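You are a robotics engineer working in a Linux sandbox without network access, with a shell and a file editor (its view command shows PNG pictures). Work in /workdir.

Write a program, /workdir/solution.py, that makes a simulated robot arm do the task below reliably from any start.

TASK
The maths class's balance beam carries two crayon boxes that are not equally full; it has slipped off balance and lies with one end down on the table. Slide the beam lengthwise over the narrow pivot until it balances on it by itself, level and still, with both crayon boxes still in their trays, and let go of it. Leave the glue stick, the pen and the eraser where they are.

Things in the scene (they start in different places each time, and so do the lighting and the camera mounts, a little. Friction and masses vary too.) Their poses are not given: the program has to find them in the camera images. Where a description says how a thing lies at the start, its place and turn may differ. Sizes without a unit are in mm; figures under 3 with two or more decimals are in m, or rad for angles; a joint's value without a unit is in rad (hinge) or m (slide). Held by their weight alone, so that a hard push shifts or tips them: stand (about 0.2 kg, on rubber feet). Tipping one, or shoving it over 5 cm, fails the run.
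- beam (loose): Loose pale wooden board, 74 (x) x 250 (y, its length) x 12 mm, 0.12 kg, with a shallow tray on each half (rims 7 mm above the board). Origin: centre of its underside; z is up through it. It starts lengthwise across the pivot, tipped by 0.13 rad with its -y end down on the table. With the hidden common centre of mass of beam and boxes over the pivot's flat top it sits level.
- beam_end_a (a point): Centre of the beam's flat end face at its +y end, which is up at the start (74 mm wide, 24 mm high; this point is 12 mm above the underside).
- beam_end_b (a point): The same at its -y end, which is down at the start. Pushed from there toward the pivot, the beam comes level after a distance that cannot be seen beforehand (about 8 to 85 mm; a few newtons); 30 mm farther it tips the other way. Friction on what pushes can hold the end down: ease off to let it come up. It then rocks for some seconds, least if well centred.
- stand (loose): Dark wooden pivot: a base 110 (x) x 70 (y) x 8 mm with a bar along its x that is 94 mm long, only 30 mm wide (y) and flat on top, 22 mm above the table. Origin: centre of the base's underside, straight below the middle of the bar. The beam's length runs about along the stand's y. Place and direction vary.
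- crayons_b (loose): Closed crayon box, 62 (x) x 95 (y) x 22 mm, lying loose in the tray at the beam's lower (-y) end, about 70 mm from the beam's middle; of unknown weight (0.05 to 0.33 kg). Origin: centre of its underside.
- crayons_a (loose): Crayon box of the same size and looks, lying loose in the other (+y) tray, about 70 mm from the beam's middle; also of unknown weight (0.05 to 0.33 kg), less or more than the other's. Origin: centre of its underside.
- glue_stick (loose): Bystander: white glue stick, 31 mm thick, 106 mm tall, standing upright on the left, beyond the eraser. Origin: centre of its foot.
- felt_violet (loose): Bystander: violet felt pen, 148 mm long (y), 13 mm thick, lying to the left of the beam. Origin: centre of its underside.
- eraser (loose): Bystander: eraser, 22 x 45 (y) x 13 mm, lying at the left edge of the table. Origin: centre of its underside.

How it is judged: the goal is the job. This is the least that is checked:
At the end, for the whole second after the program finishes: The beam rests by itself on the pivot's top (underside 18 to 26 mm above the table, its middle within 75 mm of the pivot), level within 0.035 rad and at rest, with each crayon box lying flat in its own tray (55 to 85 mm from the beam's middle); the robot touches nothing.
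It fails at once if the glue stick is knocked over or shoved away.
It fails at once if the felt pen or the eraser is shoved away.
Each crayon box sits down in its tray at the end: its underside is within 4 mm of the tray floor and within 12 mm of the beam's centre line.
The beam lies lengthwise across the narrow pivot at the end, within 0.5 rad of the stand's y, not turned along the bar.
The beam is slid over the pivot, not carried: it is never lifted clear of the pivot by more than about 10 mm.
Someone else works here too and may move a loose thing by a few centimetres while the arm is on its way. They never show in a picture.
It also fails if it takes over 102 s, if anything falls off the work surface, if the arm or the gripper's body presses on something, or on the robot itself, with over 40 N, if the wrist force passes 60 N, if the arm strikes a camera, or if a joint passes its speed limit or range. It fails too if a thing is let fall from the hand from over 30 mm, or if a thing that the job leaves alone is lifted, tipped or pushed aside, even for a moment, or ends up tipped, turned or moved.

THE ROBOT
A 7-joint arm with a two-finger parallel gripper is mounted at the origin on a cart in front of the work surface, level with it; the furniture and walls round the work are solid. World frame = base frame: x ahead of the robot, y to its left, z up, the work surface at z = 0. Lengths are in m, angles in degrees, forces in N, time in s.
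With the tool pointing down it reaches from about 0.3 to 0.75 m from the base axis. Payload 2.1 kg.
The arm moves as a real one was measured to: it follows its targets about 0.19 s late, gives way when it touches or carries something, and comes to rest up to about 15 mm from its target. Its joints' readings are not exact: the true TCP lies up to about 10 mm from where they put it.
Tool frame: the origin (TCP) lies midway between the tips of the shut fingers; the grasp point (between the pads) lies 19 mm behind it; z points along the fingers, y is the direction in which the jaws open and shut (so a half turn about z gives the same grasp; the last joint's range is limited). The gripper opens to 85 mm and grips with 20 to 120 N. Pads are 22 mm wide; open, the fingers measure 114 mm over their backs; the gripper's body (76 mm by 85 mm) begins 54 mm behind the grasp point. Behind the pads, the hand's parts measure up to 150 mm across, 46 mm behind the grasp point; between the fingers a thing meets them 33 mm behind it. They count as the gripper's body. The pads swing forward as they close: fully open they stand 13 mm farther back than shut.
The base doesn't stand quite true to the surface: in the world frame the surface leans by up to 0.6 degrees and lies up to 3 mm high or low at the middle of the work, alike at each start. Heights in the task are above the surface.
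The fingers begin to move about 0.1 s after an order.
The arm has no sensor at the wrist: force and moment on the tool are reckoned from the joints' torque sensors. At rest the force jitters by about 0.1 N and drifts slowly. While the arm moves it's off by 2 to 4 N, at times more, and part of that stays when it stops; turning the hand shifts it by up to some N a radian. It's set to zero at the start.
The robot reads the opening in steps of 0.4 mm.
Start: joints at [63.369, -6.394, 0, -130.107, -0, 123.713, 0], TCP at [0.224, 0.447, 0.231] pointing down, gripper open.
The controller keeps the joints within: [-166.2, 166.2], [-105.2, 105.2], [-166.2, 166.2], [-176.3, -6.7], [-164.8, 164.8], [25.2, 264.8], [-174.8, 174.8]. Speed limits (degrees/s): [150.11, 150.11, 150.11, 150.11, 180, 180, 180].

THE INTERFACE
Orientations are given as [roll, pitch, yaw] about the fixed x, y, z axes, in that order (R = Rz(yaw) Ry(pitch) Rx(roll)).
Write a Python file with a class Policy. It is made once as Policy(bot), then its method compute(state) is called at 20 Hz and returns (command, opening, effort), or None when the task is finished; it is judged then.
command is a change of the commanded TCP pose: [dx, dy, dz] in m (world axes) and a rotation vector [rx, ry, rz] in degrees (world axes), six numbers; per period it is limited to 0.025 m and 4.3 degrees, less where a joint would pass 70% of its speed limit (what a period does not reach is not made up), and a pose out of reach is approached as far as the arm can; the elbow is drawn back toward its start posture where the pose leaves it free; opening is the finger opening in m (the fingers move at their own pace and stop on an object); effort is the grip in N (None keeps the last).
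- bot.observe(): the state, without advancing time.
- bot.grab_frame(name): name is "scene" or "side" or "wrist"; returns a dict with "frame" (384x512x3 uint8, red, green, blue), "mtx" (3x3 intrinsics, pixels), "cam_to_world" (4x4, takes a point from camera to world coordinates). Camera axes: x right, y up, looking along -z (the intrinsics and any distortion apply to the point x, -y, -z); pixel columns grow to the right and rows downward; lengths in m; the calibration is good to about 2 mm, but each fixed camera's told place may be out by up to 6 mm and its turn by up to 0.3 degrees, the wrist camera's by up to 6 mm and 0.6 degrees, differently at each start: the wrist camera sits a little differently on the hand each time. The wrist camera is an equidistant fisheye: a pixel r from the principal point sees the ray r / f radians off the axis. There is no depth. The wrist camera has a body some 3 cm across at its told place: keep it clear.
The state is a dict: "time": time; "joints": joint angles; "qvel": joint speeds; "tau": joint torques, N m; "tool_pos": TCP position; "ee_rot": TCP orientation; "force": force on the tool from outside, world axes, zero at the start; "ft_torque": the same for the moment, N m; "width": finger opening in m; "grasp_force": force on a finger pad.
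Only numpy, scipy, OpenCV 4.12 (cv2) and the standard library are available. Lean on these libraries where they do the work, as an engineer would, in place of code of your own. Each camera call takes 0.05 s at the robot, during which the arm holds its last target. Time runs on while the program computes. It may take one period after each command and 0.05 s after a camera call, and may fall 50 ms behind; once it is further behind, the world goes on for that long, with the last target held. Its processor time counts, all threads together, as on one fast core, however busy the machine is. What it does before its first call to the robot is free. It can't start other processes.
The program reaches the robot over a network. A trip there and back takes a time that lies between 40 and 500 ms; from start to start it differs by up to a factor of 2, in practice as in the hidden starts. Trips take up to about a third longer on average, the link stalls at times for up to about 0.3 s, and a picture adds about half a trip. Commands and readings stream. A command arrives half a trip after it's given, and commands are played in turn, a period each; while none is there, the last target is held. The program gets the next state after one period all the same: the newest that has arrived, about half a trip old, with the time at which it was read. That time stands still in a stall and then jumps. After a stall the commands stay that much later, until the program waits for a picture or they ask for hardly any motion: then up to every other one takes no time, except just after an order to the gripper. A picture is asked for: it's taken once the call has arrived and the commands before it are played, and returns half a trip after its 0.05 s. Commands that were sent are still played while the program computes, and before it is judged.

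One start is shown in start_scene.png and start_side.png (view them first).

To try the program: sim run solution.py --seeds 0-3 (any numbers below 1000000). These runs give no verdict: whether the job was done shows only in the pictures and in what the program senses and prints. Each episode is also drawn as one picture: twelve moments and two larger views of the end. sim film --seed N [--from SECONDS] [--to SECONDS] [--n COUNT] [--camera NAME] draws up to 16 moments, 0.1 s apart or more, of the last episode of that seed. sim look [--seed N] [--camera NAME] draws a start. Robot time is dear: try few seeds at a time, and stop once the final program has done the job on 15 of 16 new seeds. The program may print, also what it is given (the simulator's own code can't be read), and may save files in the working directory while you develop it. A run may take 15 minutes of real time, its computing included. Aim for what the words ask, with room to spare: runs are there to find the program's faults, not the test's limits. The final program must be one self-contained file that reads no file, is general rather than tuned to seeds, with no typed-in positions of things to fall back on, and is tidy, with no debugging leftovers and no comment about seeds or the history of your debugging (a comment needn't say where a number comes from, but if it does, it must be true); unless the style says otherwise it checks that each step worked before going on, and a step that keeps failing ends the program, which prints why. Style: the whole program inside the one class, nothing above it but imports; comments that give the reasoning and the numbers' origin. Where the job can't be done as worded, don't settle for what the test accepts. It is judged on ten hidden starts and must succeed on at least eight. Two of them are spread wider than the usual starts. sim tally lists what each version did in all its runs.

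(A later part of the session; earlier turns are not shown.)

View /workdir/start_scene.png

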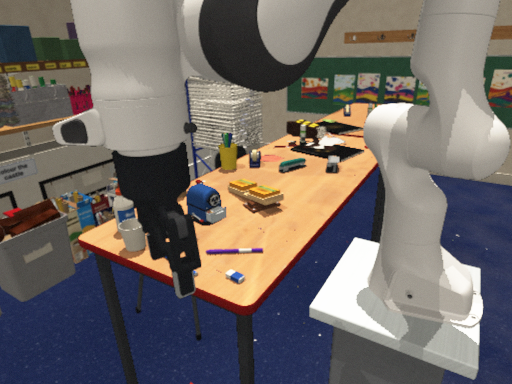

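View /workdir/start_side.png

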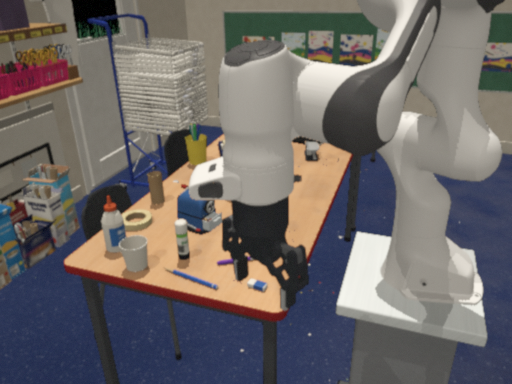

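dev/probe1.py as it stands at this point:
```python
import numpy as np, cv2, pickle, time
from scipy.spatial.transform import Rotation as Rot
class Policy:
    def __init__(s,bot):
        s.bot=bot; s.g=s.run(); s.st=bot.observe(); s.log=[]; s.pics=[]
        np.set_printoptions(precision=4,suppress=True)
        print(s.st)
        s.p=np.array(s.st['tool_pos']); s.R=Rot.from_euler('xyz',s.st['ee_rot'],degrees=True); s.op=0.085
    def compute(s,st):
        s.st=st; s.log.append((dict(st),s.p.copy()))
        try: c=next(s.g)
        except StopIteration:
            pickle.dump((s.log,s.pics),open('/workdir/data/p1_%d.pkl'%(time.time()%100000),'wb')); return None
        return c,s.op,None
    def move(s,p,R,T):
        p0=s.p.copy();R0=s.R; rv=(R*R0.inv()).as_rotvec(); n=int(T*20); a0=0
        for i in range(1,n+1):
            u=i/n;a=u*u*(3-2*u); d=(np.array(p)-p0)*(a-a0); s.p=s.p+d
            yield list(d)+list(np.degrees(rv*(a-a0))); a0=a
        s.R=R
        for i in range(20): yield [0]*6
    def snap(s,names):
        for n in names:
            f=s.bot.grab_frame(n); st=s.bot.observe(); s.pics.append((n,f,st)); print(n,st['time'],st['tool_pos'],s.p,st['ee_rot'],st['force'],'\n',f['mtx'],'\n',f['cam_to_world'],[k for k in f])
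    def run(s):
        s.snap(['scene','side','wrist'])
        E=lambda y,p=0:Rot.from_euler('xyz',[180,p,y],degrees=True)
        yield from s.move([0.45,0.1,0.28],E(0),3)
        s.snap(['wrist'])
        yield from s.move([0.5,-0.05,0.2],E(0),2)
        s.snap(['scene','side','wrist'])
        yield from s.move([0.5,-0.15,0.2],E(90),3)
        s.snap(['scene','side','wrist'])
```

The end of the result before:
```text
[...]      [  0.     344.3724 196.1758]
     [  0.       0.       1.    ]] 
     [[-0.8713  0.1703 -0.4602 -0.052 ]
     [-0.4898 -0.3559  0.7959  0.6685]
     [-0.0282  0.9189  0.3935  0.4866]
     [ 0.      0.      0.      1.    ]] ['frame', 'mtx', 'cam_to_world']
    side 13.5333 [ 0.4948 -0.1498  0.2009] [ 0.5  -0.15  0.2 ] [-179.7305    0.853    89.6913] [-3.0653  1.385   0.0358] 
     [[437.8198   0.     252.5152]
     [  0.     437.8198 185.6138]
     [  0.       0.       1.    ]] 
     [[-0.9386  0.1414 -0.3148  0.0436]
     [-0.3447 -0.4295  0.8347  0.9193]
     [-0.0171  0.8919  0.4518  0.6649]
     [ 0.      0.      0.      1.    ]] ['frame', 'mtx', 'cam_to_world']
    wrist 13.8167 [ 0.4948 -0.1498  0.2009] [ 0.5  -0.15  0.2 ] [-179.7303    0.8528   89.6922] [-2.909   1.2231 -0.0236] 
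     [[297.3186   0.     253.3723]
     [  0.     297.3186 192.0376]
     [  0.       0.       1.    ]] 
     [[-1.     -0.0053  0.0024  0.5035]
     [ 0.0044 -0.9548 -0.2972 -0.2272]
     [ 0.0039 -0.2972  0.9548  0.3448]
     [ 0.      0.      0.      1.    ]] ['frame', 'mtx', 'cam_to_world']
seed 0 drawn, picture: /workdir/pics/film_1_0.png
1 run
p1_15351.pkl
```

```bash
cd /workdir; cat > dev/dump.py <<'E'
import pickle,sys,cv2,numpy as np
log,pics=pickle.load(open(sys.argv[1],'rb'))[:2]
for i,(n,f,st) in enumerate(pics): cv2.imwrite(f'data/i{i}.png',cv2.resize(f['frame'][...,::-1],None,fx=2,fy=2,interpolation=cv2.INTER_CUBIC))
E
python3 dev/dump.py data/p1_*.pkl
```

View /workdir/data/i3.png

View /workdir/data/i6.png

View /workdir/data/i9.png

View /workdir/pics/film_1_0.png

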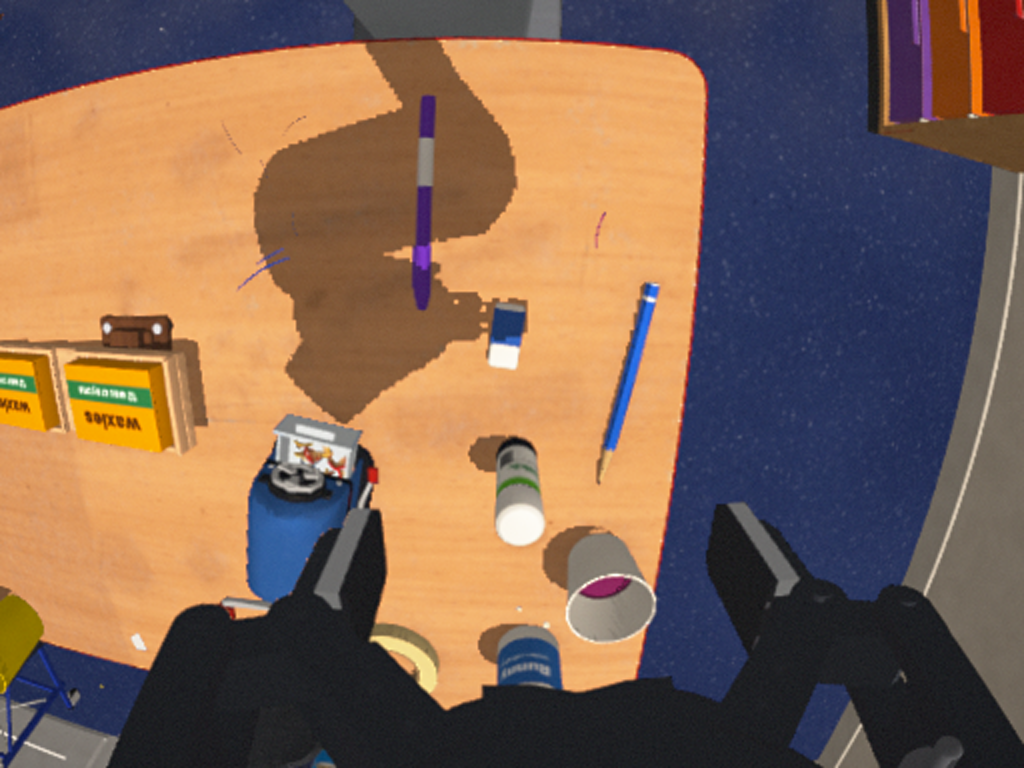

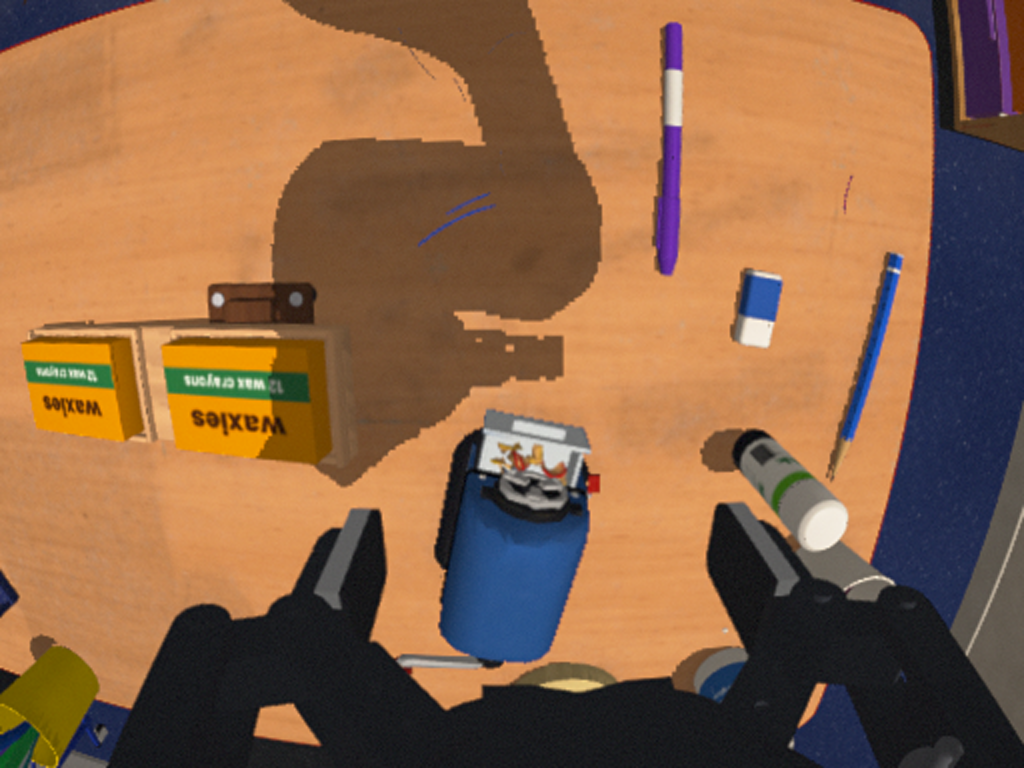

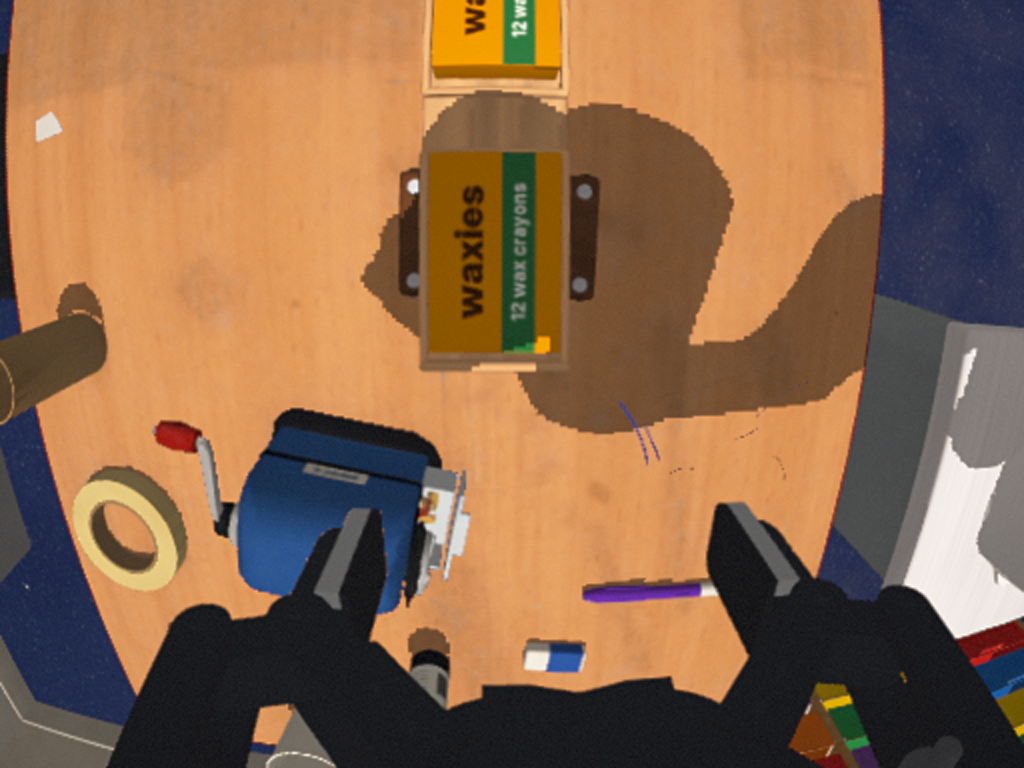

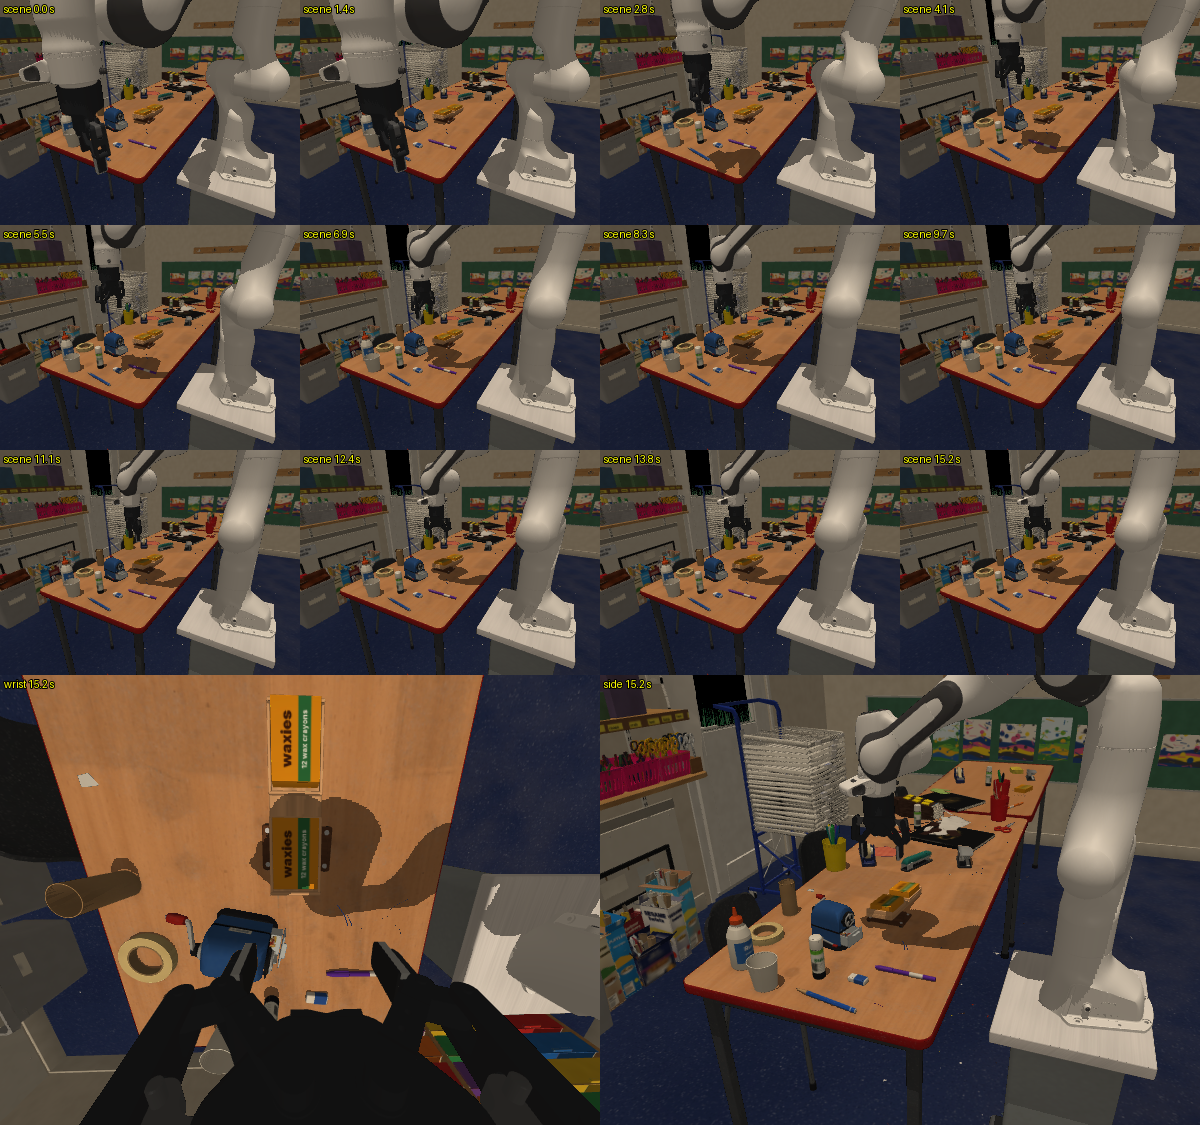

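```bash
cd /workdir; for s in 2 3 4 5 6 7 8 9 10; do sim look --seed $s --camera scene; done; python3 - <<'E'
import cv2,numpy as np,pickle,glob
ims=[cv2.resize(cv2.imread(f'pics/look_{i}.png')[110:290,160:400],None,fx=2,fy=2,interpolation=cv2.INTER_CUBIC) for i in range(3,12)]
cv2.imwrite('data/m.png',np.vstack([np.hstack(ims[i:i+3]) for i in (0,3,6)]))
log,pics=pickle.load(open(glob.glob('data/p1*')[0],'rb'))
np.set_printoptions(precision=2,suppress=True,linewidth=200)
for st,p in log[::4]: print(round(st['time'],2),p*1000,(st['tool_pos']-p)*1000,st['ee_rot'],st['force'])
from scipy.spatial.transform import Rotation as R
np.set_printoptions(precision=4)
for n,f,st in pics:
    if n=='wrist':
        T=np.eye(4);T[:3,:3]=R.from_euler('xyz',st['ee_rot'],degrees=True).as_matrix();T[:3,3]=st['tool_pos']
        print((np.linalg.inv(T)@f['cam_to_world'])[:3].ravel())
E
```

View /workdir/data/m.png

```text
picture: /workdir/pics/look_3.png
picture: /workdir/pics/look_4.png
picture: /workdir/pics/look_5.png
picture: /workdir/pics/look_6.png
picture: /workdir/pics/look_7.png
picture: /workdir/pics/look_8.png
picture: /workdir/pics/look_9.png
picture: /workdir/pics/look_10.png
picture: /workdir/pics/look_11.png
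0.0 [224.52 447.28 232.17] [0. 0. 0.] [-180.     -0.11   63.34] [0. 0. 0.]
1.03 [227.39 442.86 232.78] [-2.87  4.43 -0.61] [-180.     -0.11   63.34] [ 0.07 -0.45  0.04]
1.23 [235.47 430.4  234.49] [-10.44  16.62  -2.32] [-179.99   -0.11   63.28] [ 0.24 -0.45 -0.46]
1.42 [247.97 411.16 237.14] [-18.68  33.67  -4.97] [-179.94   -0.11   62.72] [-1.63  1.75 -0.91]
1.63 [264.07 386.36 240.56] [-22.34  47.75  -8.02] [-179.83   -0.1    60.37] [-0.43  0.79 -0.35]
1.83 [282.97 357.24 244.57] [-26.16  58.14  -9.75] [-179.61   -0.23   56.65] [-0.92  1.69 -0.7 ]
2.03 [303.89 325.04 249.  ] [-29.52  65.85 -10.51] [-179.26   -0.47   51.92] [-0.    1.2  -0.58]
2.23 [326.   290.98 253.7 ] [-32.44  70.9  -11.02] [-179.15   -0.46   46.73] [ 0.07  0.29 -0.44]
2.44 [348.52 256.3  258.47] [-31.29  69.12 -10.49] [-179.13   -0.44   40.32] [ 1.54  0.62 -1.26]
2.63 [370.63 222.24 263.16] [-31.75  69.28 -10.32] [-179.11   -0.45   34.36] [ 2.77 -0.62 -0.64]
2.84 [391.54 190.04 267.6 ] [-29.22  64.37  -9.49] [-179.08   -0.49   27.82] [ 1.78 -1.06 -0.97]
3.04 [410.45 160.92 271.61] [-27.5   58.5  -10.09] [-179.     -0.59   21.71] [3.02 0.19 0.48]
3.23 [426.55 136.12 275.03] [-27.27  53.04 -11.59] [-178.89   -0.65   16.46] [ 2.84 -2.13  0.8 ]
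3.44 [439.04 116.88 277.68] [-22.68  40.97  -8.37] [-178.68   -0.89   10.91] [ 2.64 -2.03  0.28]
3.64 [447.13 104.42 279.39] [-17.49  29.53  -4.28] [-178.52   -1.15    6.65] [ 3.27 -2.42 -1.39]
3.84 [450. 100. 280.] [-9.12 15.92 -2.27] [-178.68   -1.23    3.48] [ 2.64 -2.94 -0.35]
4.03 [450. 100. 280.] [-1.61  4.64 -1.65] [-178.89   -1.2     1.62] [ 3.38 -2.48 -0.28]
4.23 [450. 100. 280.] [ 1.58  0.01 -1.77] [-179.13   -1.17    0.98] [ 4.24 -3.16 -0.38]
4.44 [450. 100. 280.] [ 1.77  0.11 -1.79] [-179.44   -1.22    0.99] [ 3.56 -3.2  -1.43]
4.63 [450. 100. 280.] [ 1.87 -0.38 -1.6 ] [-179.69   -1.29    0.97] [ 2.87 -3.08 -0.5 ]
4.84 [450. 100. 280.] [ 2.09 -1.32 -1.47] [-179.92   -1.36    0.88] [ 3.35 -3.08 -0.47]
5.33 [451.4   95.8  277.76] [0.89 1.88 0.75] [179.76  -1.41   0.74] [ 3.02 -3.27 -0.61]
5.53 [455.2   84.4  271.68] [-2.79 12.59  6.64] [179.73  -1.39   0.63] [ 3.63 -3.55 -0.23]
5.71 [460.8   67.6  262.72] [-7.56 24.3  13.76] [179.6   -1.19   0.06] [ 4.86 -3.25 -0.18]
5.93 [467.6   47.2  251.84] [-12.55  31.05  18.87] [179.32  -0.5   -0.27] [ 4.09 -2.72 -0.3 ]
6.12 [475.  25. 240.] [-16.78  37.88  23.8 ] [179.14   0.06  -0.3 ] [ 3.7  -2.96 -0.41]
6.33 [482.4    2.8  228.16] [-16.21  38.26  25.16] [179.14   0.14  -0.33] [ 3.61 -2.42  0.  ]
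6.53 [489.2  -17.6  217.28] [-15.46  35.8   23.93] [179.07   0.19  -0.33] [ 4.07 -3.89 -0.79]
6.73 [494.8  -34.4  208.32] [-14.64  30.02  19.88] [179.09   0.24  -0.31] [ 3.82 -3.78 -0.44]
6.93 [498.6  -45.8  202.24] [-13.9   22.39  14.34] [179.16   0.28  -0.3 ] [ 3.96 -3.1  -0.24]
7.12 [500. -50. 200.] [-11.48  12.63   8.59] [179.2    0.34  -0.29] [ 3.86 -2.32  0.23]
7.33 [500. -50. 200.] [-7.68  1.54  2.76] [179.23   0.44  -0.31] [ 3.32 -3.73 -0.68]
7.53 [500. -50. 200.] [-6.27 -2.12  0.92] [179.24   0.53  -0.34] [ 4.87 -2.87 -0.18]
7.72 [500. -50. 200.] [-5.68 -1.34  1.21] [179.22   0.49  -0.27] [ 4.54 -2.6  -1.2 ]
7.92 [500. -50. 200.] [-5.57 -0.97  1.36] [179.21   0.48  -0.26] [ 4.85 -2.69 -0.71]
8.12 [500. -50. 200.] [-5.57 -1.16  1.46] [179.2    0.47  -0.27] [ 4.82 -2.7  -0.51]
9.14 [500.   -51.27 200.  ] [-5.56 -0.05  1.6 ] [179.19   0.45  -0.28] [ 4.2  -3.21 -0.17]
9.36 [500.   -54.86 200.  ] [-5.57  3.4   1.62] [179.18   0.46  -0.  ] [ 5.08 -2.61 -0.53]
9.55 [500.  -60.4 200. ] [-5.74  7.3   1.6 ] [179.18   0.49   1.68] [ 3.27 -3.04 -0.62]
9.76 [500.   -67.54 200.  ] [-5.96 10.3   1.59] [179.22   0.54   4.93] [ 3.91 -2.69 -0.55]
9.94 [500.   -75.93 200.  ] [-6.   13.9   1.64] [179.26   0.59   9.29] [ 3.78 -2.07 -0.68]
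10.15 [500.  -85.2 200. ] [-6.02 15.81  1.68] [179.33   0.66  15.87] [ 4.   -1.15  0.13]
10.36 [500.   -95.01 200.  ] [-6.   17.13  1.7 ] [179.42   0.73  23.71] [ 2.82 -1.52  0.47]
10.54 [ 500.   -104.99  200.  ] [-5.95 19.07  1.71] [179.51   0.79  31.34] [ 2.43 -0.22 -0.08]
10.76 [ 500.  -114.8  200. ] [-5.86 18.86  1.69] [179.64   0.85  40.86] [0.42 0.32 0.28]
10.95 [ 500.   -124.07  200.  ] [-5.76 19.06  1.66] [179.75   0.88  49.43] [ 1.95  0.82 -0.91]
11.16 [ 500.   -132.46  200.  ] [-5.66 17.62  1.59] [179.87   0.89  58.55] [-0.27  1.8  -2.04]
11.36 [ 500.  -139.6  200. ] [-5.58 15.72  1.5 ] [179.98   0.88  66.8 ] [-1.18  1.04 -0.59]
11.56 [ 500.   -145.14  200.  ] [-5.5  13.02  1.39] [-179.93    0.86   74.22] [-1.82  1.67 -0.35]
11.76 [ 500.   -148.73  200.  ] [-5.46  9.4   1.27] [-179.85    0.84   80.49] [-3.12  0.68  0.58]
11.96 [ 500. -150.  200.] [-5.48  4.85  1.14] [-179.8     0.82   85.28] [-2.1   1.36 -1.15]
12.15 [ 500. -150.  200.] [-5.51  1.05  1.02] [-179.77    0.81   88.22] [-2.02  0.91 -0.64]
12.35 [ 500. -150.  200.] [-5.35 -0.05  0.92] [-179.75    0.81   89.4 ] [-4.04  2.2   0.43]
12.56 [ 500. -150.  200.] [-5.16  0.38  0.89] [-179.74    0.82   89.65] [-3.04  1.51 -0.2 ]
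12.74 [ 500. -150.  200.] [-5.13  0.45  0.9 ] [-179.74    0.83   89.69] [-2.81  1.56 -0.21]
12.95 [ 500. -150.  200.] [-5.16  0.33  0.91] [-179.73    0.84   89.69] [-2.58  1.24 -0.14]
[-0.0011 -0.9503 -0.3113 -0.0795 -1.      0.0013 -0.0005  0.0085  0.0009  0.3113 -0.9503 -0.1428]
[-0.002  -0.9504 -0.3111 -0.0795 -1.      0.0017  0.0013  0.0085 -0.0007  0.3111 -0.9504 -0.1428]
[-0.0011 -0.9503 -0.3113 -0.0795 -1.      0.0013 -0.0005  0.0085  0.0009  0.3113 -0.9503 -0.1428]
[-0.0011 -0.9503 -0.3113 -0.0795 -1.      0.0013 -0.0005  0.0085  0.0009  0.3113 -0.9503 -0.1428]
```

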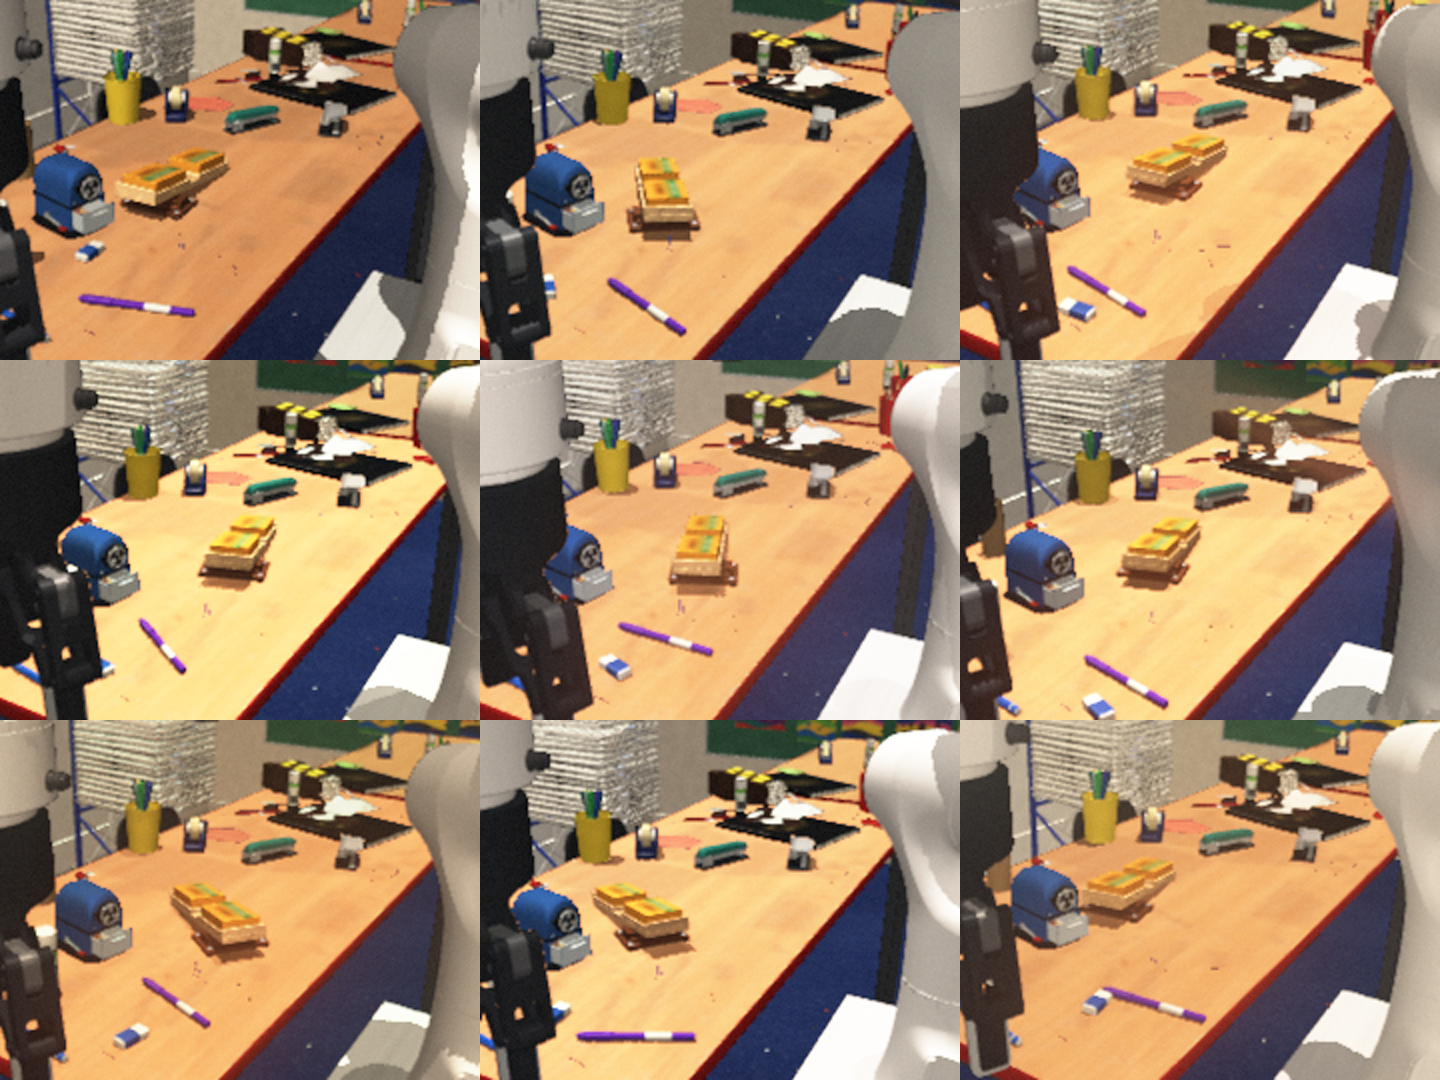

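```bash
cd /workdir; python3 - <<'E'
s=open('dev/probe1.py').read()
s=s[:s.index("    def run(s):")].replace("p1_","p2_").replace("; print(n,st['time']","; 0 and print(n,st['time']").replace("print(s.st)","pass")
s+='''    def run(s):
        E=lambda y,p=0:Rot.from_euler('xyz',[180,p,y],degrees=True)
        yield from s.move([0.5,-0.2,0.26],E(-90),4.5)
        s.snap(['wrist'])
        yield from s.move([0.5,-0.33,0.15],E(-90),1.5)
        s.snap(['wrist'])
        s.op=0.036
        yield from s.move([0.5,-0.36,0.12],E(-90,-10),1)
        s.snap(['wrist'])
'''
open('dev/probe2.py','w').write(s)
E
for s in 2 5 8; do sim run dev/probe2.py --seeds $s; mv data/p2_* data/s$s.pkl; done
python3 - <<'E'
import cv2,numpy as np,pickle
rows=[]
for s in (2,5,8):
    log,pics=pickle.load(open(f'data/s{s}.pkl','rb'))
    rows.append(np.hstack([f['frame'][...,::-1] for n,f,st in pics]))
    print([ (f['cam_to_world'][:3,3].round(3),st['joints'].round(0)) for n,f,st in pics])
cv2.imwrite('data/m.png',np.vstack(rows))
E
```

View /workdir/data/m.png

```text
seed 2: ran (12.24 s)
  peaks (forces smoothed over 0.04 s; joint_speed as a share of its limit): {'wrist_N': 0.57, 'joint_speed': 0.18}
seed 2 drawn, picture: /workdir/pics/film_2_2.png
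1 run
seed 5: ran (12.4 s)
  peaks (forces smoothed over 0.04 s; joint_speed as a share of its limit): {'wrist_N': 0.57, 'joint_speed': 0.18}
seed 5 drawn, picture: /workdir/pics/film_3_5.png
1 run
seed 8: ran (12.47 s)
  peaks (forces smoothed over 0.04 s; joint_speed as a share of its limit): {'wrist_N': 1.8, 'joint_speed': 0.18}
seed 8 drawn, picture: /workdir/pics/film_4_8.png
1 run
[(array([ 0.487, -0.121,  0.4  ]), array([ -10.,   -2.,  -11., -121.,   -1.,  120.,   68.])), (array([ 0.489, -0.247,  0.294]), array([ -26.,   15.,   -7., -115.,    2.,  130.,   55.])), (array([ 0.491, -0.257,  0.251]), array([ -27.,   18.,   -7., -117.,   -9.,  140.,   63.]))]
[(array([ 0.487, -0.121,  0.4  ]), array([ -10.,   -2.,  -11., -121.,   -1.,  120.,   68.])), (array([ 0.489, -0.247,  0.294]), array([ -26.,   15.,   -7., -115.,    2.,  130.,   55.])), (array([ 0.491, -0.257,  0.251]), array([ -27.,   18.,   -7., -117.,   -9.,  140.,   63.]))]
[(array([ 0.487, -0.121,  0.4  ]), array([ -10.,   -2.,  -11., -121.,   -1.,  120.,   68.])), (array([ 0.489, -0.247,  0.294]), array([ -26.,   15.,   -7., -115.,    2.,  130.,   55.])), (array([ 0.491, -0.257,  0.251]), array([ -27.,   18.,   -7., -117.,   -9.,  140.,   63.]))]
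```

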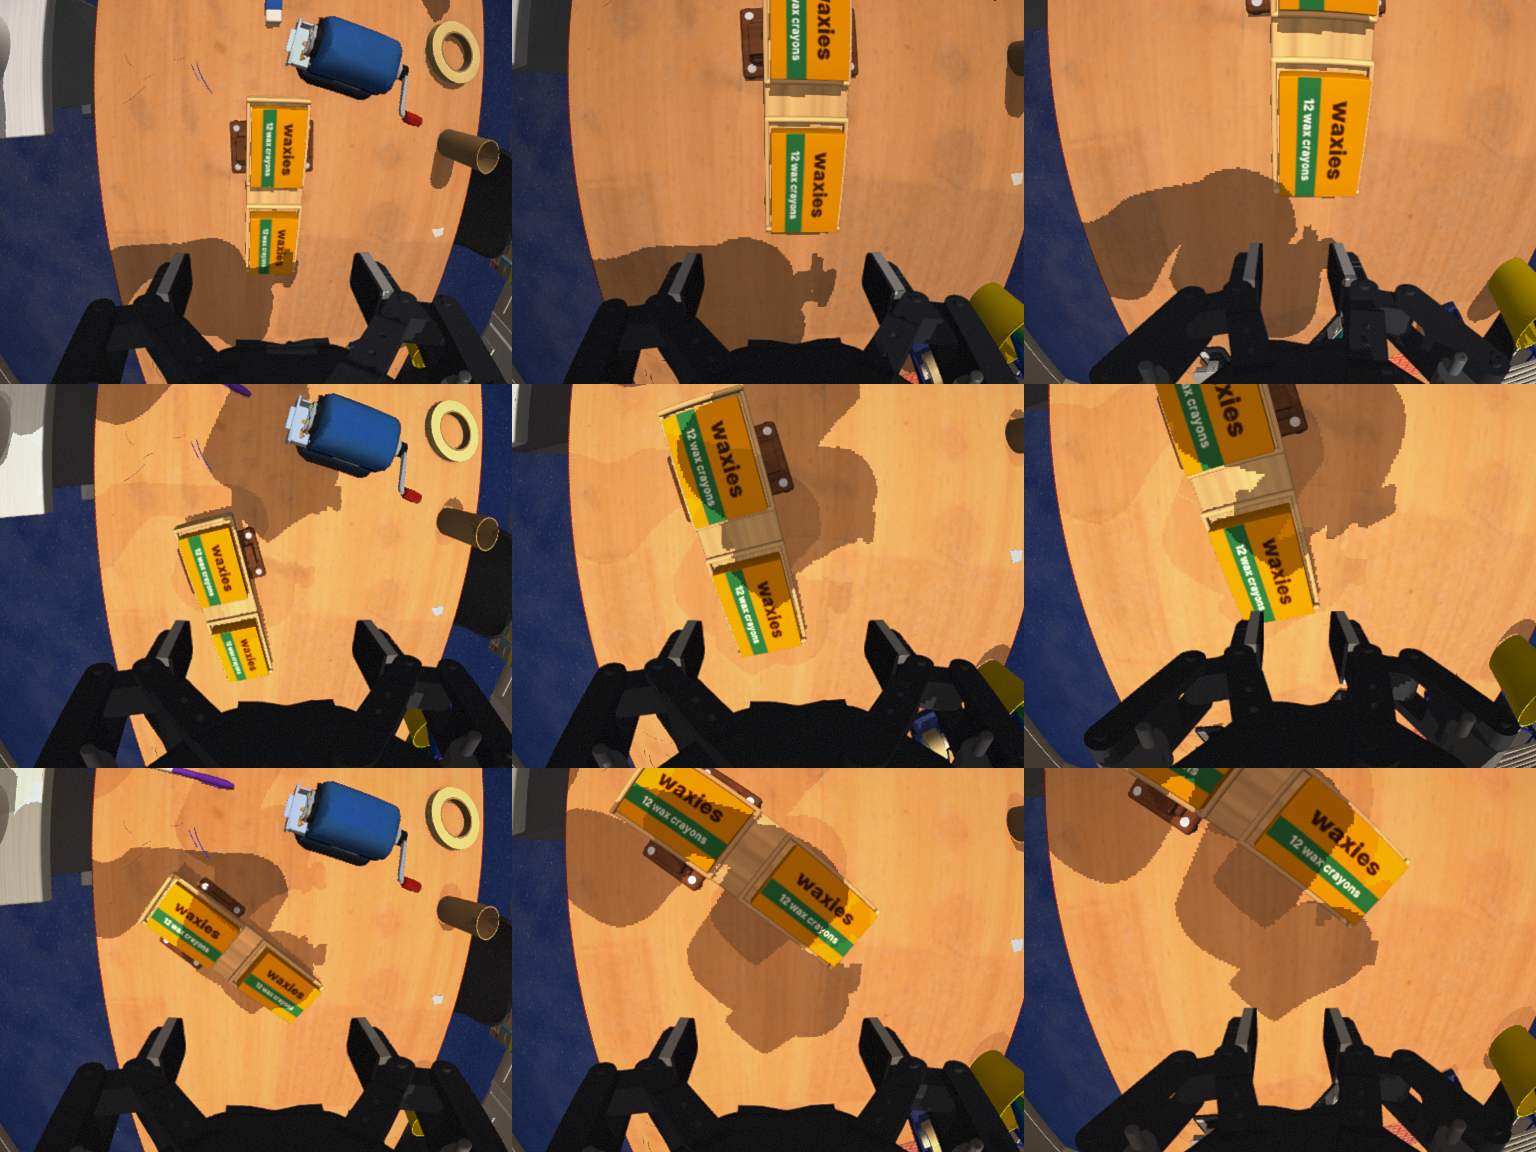

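```bash
cd /workdir; python3 - <<'E'
import cv2,numpy as np,pickle
rows=[]
for s in (2,5,8):
    log,pics=pickle.load(open(f'data/s{s}.pkl','rb'))
    f=pics[1][1]['frame'].astype(float)
    r,g,b=f.transpose(2,0,1)
    A=np.clip(b/(np.maximum(r,g)+1)*400,0,255); G=np.clip(((g-r)/(g+r+1)+0.4)*250,0,255)
    rows.append(np.hstack([f[...,::-1],np.dstack([A]*3),np.dstack([G]*3)]))
    if s!=8: print(f[200,250:340:2].astype(int).tolist() if s==2 else f[230,200:300:2].astype(int).tolist())
cv2.imwrite('data/m.png',np.vstack(rows))
log,pics=pickle.load(open(f'data/s2.pkl','rb'))
cv2.imwrite('data/m2.png',cv2.resize(pics[2][1]['frame'][0:220,200:400,::-1],None,fx=5,fy=5,interpolation=cv2.INTER_CUBIC))
E
```

View /workdir/data/m.png

View /workdir/data/m2.png

```text
[[211, 138, 79], [122, 79, 47], [218, 162, 96], [219, 161, 98], [125, 89, 56], [227, 132, 0], [227, 138, 0], [227, 136, 0], [227, 135, 0], [226, 132, 0], [228, 136, 0], [211, 132, 0], [57, 109, 49], [118, 152, 114], [184, 194, 165], [186, 196, 167], [169, 185, 153], [85, 129, 85], [38, 105, 53], [37, 106, 53], [132, 117, 38], [227, 135, 0], [227, 134, 0], [229, 137, 0], [228, 136, 0], [201, 114, 0], [87, 40, 8], [63, 26, 4], [65, 27, 5], [70, 32, 6], [181, 101, 0], [228, 134, 0], [227, 134, 0], [228, 136, 0], [227, 134, 0], [228, 137, 0], [227, 135, 0], [227, 135, 0], [228, 136, 0], [225, 166, 97], [195, 133, 89], [193, 130, 85], [194, 133, 89], [196, 134, 88], [198, 134, 84]]
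[[236, 158, 86], [239, 163, 90], [239, 163, 88], [242, 169, 95], [242, 171, 94], [242, 170, 92], [239, 179, 106], [236, 169, 20], [243, 175, 0], [242, 173, 0], [243, 174, 0], [242, 174, 0], [243, 173, 0], [236, 165, 0], [64, 136, 61], [54, 137, 66], [57, 137, 66], [107, 162, 101], [141, 187, 127], [67, 143, 72], [51, 136, 63], [53, 137, 65], [212, 159, 7], [243, 174, 0], [243, 175, 0], [243, 174, 0], [244, 172, 0], [175, 93, 0], [99, 43, 8], [223, 128, 0], [237, 151, 0], [222, 121, 0], [232, 136, 0], [244, 161, 0], [244, 156, 0], [243, 173, 0], [243, 176, 0], [242, 174, 0], [243, 173, 0], [243, 172, 0], [243, 174, 0], [186, 113, 0], [138, 104, 66], [243, 201, 119], [220, 164, 98], [138, 88, 51], [223, 146, 83], [243, 174, 99], [242, 170, 95], [242, 166, 91]]
[ WARN:0@0.853] global loadsave.cpp:1063 imwrite_ Unsupported depth image for selected encoder is fallbacked to CV_8U.
```

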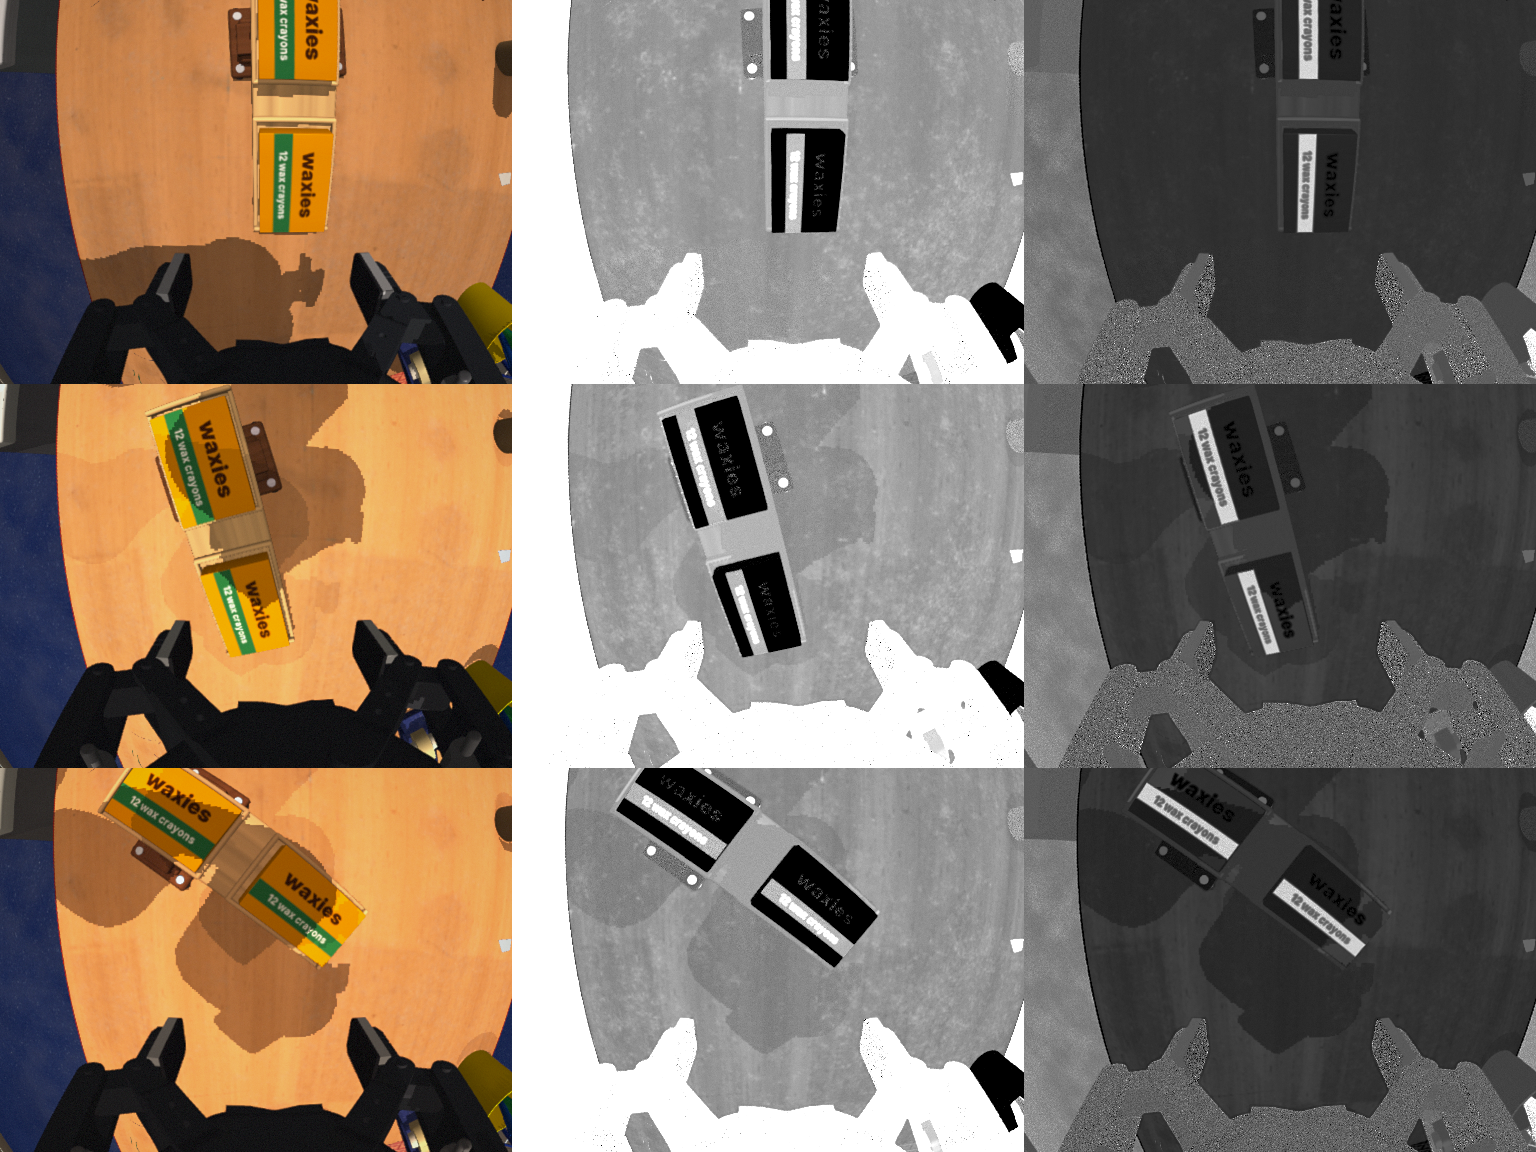

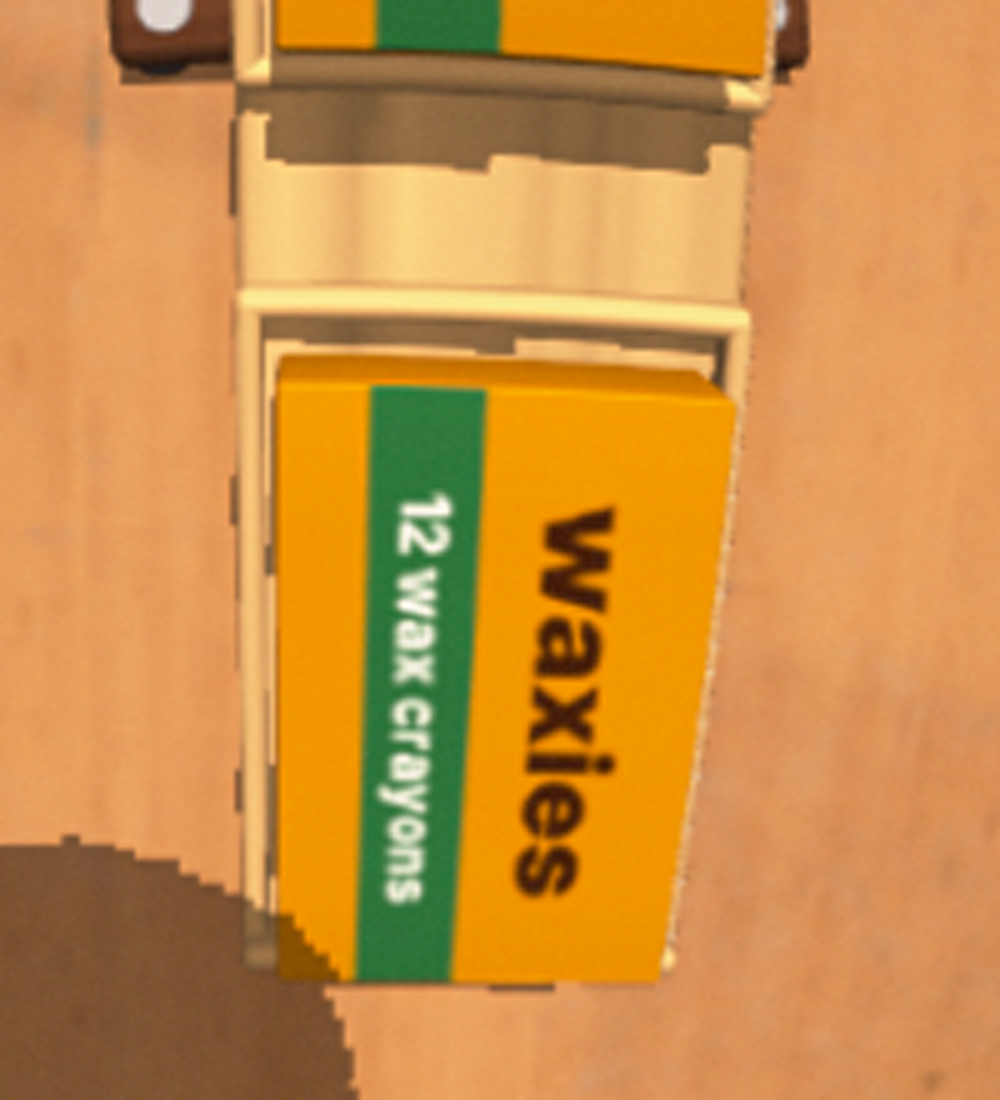

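```bash
cd /workdir; cat > dev/vis.py <<'E'
import numpy as np, cv2, pickle, time, glob
from scipy.optimize import least_squares
from scipy.spatial.transform import Rotation
np.set_printoptions(precision=4,suppress=True,linewidth=200)
def rays(shot,px):
    K=shot['mtx']; q=(px-K[:2,2])/np.diag(K)[:2]; a=np.linalg.norm(q,axis=1,keepdims=True)
    d=np.hstack([q*np.sinc(a/np.pi),np.cos(a)])*[1,-1,-1]
    return d@shot['cam_to_world'][:3,:3].T
def outlines(img):
    r,g,b=cv2.split(cv2.resize(img,None,fx=2,fy=2,interpolation=cv2.INTER_LINEAR).astype(np.float32))
    green=(g>1.15*r)&(g>1.15*b)&(g>30)
    yellow=(b<0.18*r)&(g>0.3*r)&(r>40)
    k=np.ones((5,5),np.uint8)
    green=cv2.morphologyEx(green.astype(np.uint8),cv2.MORPH_OPEN,np.ones((3,3),np.uint8))
    body=cv2.morphologyEx(green|yellow.astype(np.uint8),cv2.MORPH_CLOSE,k)
    out=[]
    cs=[c for c in cv2.findContours(green,cv2.RETR_EXTERNAL,cv2.CHAIN_APPROX_NONE)[0] if cv2.contourArea(c)>300]
    for c in cv2.findContours(body,cv2.RETR_EXTERNAL,cv2.CHAIN_APPROX_NONE)[0]:
        A=cv2.contourArea(c)
        if A<2000: continue
        ins=[s for s in cs if cv2.pointPolygonTest(c,tuple(map(float,s[:,0].mean(0))),False)>0]
        if not ins: continue
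        s=max(ins,key=cv2.contourArea)
        if not 0.1<cv2.contourArea(s)/A<0.45: continue
        pair=[]
        for q in (c,s):
            q=q[::4,0]; q=q[np.all((q>3)&(q<np.array(g.shape[::-1])-4),axis=1)]
            pair.append((q+0.5)/2-0.5)
        out.append(pair)
    return out
def fit(shot,box,stripe):
    o=shot['cam_to_world'][:3,3]; db,ds=rays(shot,box),rays(shot,stripe)
    hit=lambda d:o+d*((0.045-o[2])/d[:,2:])
    pb,ps=hit(db),hit(ds)
    ax=np.linalg.svd(ps[:,:2]-ps[:,:2].mean(0),full_matrices=False)[2][0]
    side=np.array([ax[1],-ax[0]])
    if side@(pb.mean(0)-ps.mean(0))[:2]<0: side=-side
    x0=[*pb.mean(0),np.arctan2(side[1],side[0]),0,-0.011,0.0075]
    def res(x):
        R=Rotation.from_euler('ZX',x[3:5]).as_matrix(); e=(o-x[:3])@R
        def loc(d):
            d=d@R; return e[:2]-d[:,:2]*(e[2]/d[:,2:])
        qb,qs=loc(db),loc(ds)
        over=np.abs(qb)-[0.031,0.0475]
        k=over.argmax(1); i=np.arange(len(k))
        flank=np.sign(qb[i,k])*e[k]>np.array([0.031,0.0475])[k]
        rb=np.where(flank,np.minimum(over[i,k],0),over[i,k])
        return np.r_[rb,(np.abs(qs-[x[5],0])-[x[6],0.0475]).max(1)]*1000
    s=least_squares(res,x0,loss='soft_l1',f_scale=0.5,x_scale=[.01,.01,.01,.1,.1,.01,.01])
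    return s.x,np.mean(abs(s.fun)<1),np.median(abs(s.fun)),s.nfev
if __name__=='__main__':
  for fn in glob.glob('data/p1*')+['data/s2.pkl','data/s5.pkl','data/s8.pkl']:
    for n,f,st in pickle.load(open(fn,'rb'))[1]:
        if n!='wrist': continue
        t=time.time(); print(fn,f['cam_to_world'][:3,3])
        for b,s in outlines(f['frame']): print('   ',len(b),len(s),*fit(f,b,s),round(time.time()-t,3))
  f=pickle.load(open(glob.glob('data/p1*')[0],'rb'))[1][0][1]
  for nm,px in dict(cup=(228,170),stapler=(292,169),tape=(255,166),punch=(332,171),sharp=(215,222)).items():
    K=f['mtx'];d=f['cam_to_world'][:3,:3]@[(px[0]-K[0,2])/K[0,0],-(px[1]-K[1,2])/K[0,0],-1];o=f['cam_to_world'][:3,3];print(nm,o-d*o[2]/d[2])
E
python3 dev/vis.py
```

```text
data/p1_15351.pkl [0.1963 0.3722 0.3748]
data/p1_15351.pkl [0.3694 0.0887 0.4194]
    85 48 [ 0.5334 -0.2385  0.0354 -0.0437  0.0587 -0.0148  0.0073] 0.9849624060150376 0.08119056361411033 21 0.2
    41 18 [ 0.5021 -0.3166  0.0783  0.0321  0.2047 -0.008   0.0059] 1.0 0.0 30 0.228
data/p1_15351.pkl [ 0.416  -0.0574  0.3451]
    132 83 [ 0.5219 -0.217   0.0525 -0.0298  0.0606 -0.0131  0.0075] 1.0 0.08426773912641444 17 0.043
    97 52 [ 0.513  -0.3416  0.0529 -0.0399  0.0407 -0.0107  0.0067] 0.959731543624161 0.09368019111724665 31 0.08
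data/p1_15351.pkl [ 0.5035 -0.2272  0.3448]
    163 114 [ 0.5086 -0.2054  0.0633 -0.0098  0.1093 -0.0112  0.0072] 1.0 0.12590132709034818 25 0.049
    68 46 [ 0.5074 -0.2942  0.0235  0.0173 -0.8659 -0.0115  0.0071] 0.5175438596491229 0.9326707022820502 24 0.083
data/s2.pkl [ 0.4874 -0.1206  0.3998]
    105 63 [ 0.5246 -0.332   0.0332  0.0034  0.1032 -0.0121  0.0069] 1.0 0.052811206790018536 18 0.261
    131 88 [ 0.5224 -0.187   0.0574  0.0047  0.1067 -0.0112  0.007 ] 1.0 0.08044368421919468 16 0.281
data/s2.pkl [ 0.4888 -0.2469  0.294 ]
    169 113 [ 0.5221 -0.3239  0.0416  0.0065  0.1038 -0.0112  0.0072] 1.0 0.06329635396088795 17 0.071
    118 98 [ 0.5546 -0.1749 -0.0689  0.0085  0.121  -0.0336  0.0111] 0.9398148148148148 0.06848156265631261 25 0.106
data/s2.pkl [ 0.4915 -0.2572  0.2508]
    202 137 [ 0.5232 -0.3218  0.0433  0.0095  0.1078 -0.0113  0.0073] 1.0 0.06731034085307591 14 0.042
    59 20 [ 0.4561 -0.0426  0.2433 -1.3461 -0.5121 -0.0056  0.2228] 1.0 0.0 48 0.085
data/s5.pkl [ 0.4874 -0.1206  0.3998]
    95 55 [ 0.48   -0.3715  0.0372  0.2462  0.1179 -0.0114  0.0066] 0.9933333333333333 0.08635274701489226 25 0.073
    120 78 [ 0.4459 -0.2333  0.0565  0.2483  0.1185 -0.0115  0.0068] 1.0 0.07817317049611805 18 0.1
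data/s5.pkl [ 0.4888 -0.2469  0.294 ]
    151 96 [ 0.4798 -0.3665  0.041   0.2457  0.1238 -0.0114  0.0071] 0.9959514170040485 0.07613842240876412 20 0.054
    183 127 [ 0.4455 -0.2307  0.0576  0.2472  0.125  -0.0114  0.0072] 1.0 0.09266845095220631 18 0.085
data/s5.pkl [ 0.4914 -0.2572  0.2508]
    184 147 [ 0.4812 -0.3646  0.042   0.2506  0.135  -0.0113  0.0068] 0.8277945619335347 0.2151952133711832 17 0.053
    126 97 [ 0.4467 -0.2293  0.0587  0.2468  0.1163 -0.0115  0.0073] 0.9551569506726457 0.10352268489624128 28 0.09
data/s8.pkl [ 0.4874 -0.1206  0.3998]
    93 59 [ 0.5313 -0.2836  0.0503  0.8911  0.156  -0.0115  0.0065] 0.993421052631579 0.09295178793128703 18 0.052
    112 72 [ 0.4205 -0.2001  0.0597  0.9024  0.1131 -0.0107  0.0068] 0.9510869565217391 0.16838876770466785 18 0.082
data/s8.pkl [ 0.4888 -0.2469  0.294 ]
    143 95 [ 0.5303 -0.283   0.0455  0.9074  0.1274 -0.0111  0.0071] 0.9957983193277311 0.10319365012472241 10 0.04
    129 106 [ 0.4199 -0.1968  0.0613  0.9078  0.1022 -0.0111  0.0072] 1.0 0.0806834527718979 22 0.075
data/s8.pkl [ 0.4914 -0.2572  0.2508]
    172 114 [ 0.5311 -0.2808  0.0461  0.9116  0.1204 -0.0111  0.0073] 1.0 0.06374011871353472 12 0.044
    64 40 [ 0.4666 -0.2056  0.2341 -1.882   0.401   0.0182  0.0233] 1.0 0.0 38 0.084
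cup [ 0.7671 -0.519   0.    ]
stapler [ 0.5182 -0.6478 -0.    ]
tape [ 0.6861 -0.6172  0.    ]
punch [ 0.354  -0.6939  0.    ]
sharp [ 0.5291 -0.0864  0.    ]
```

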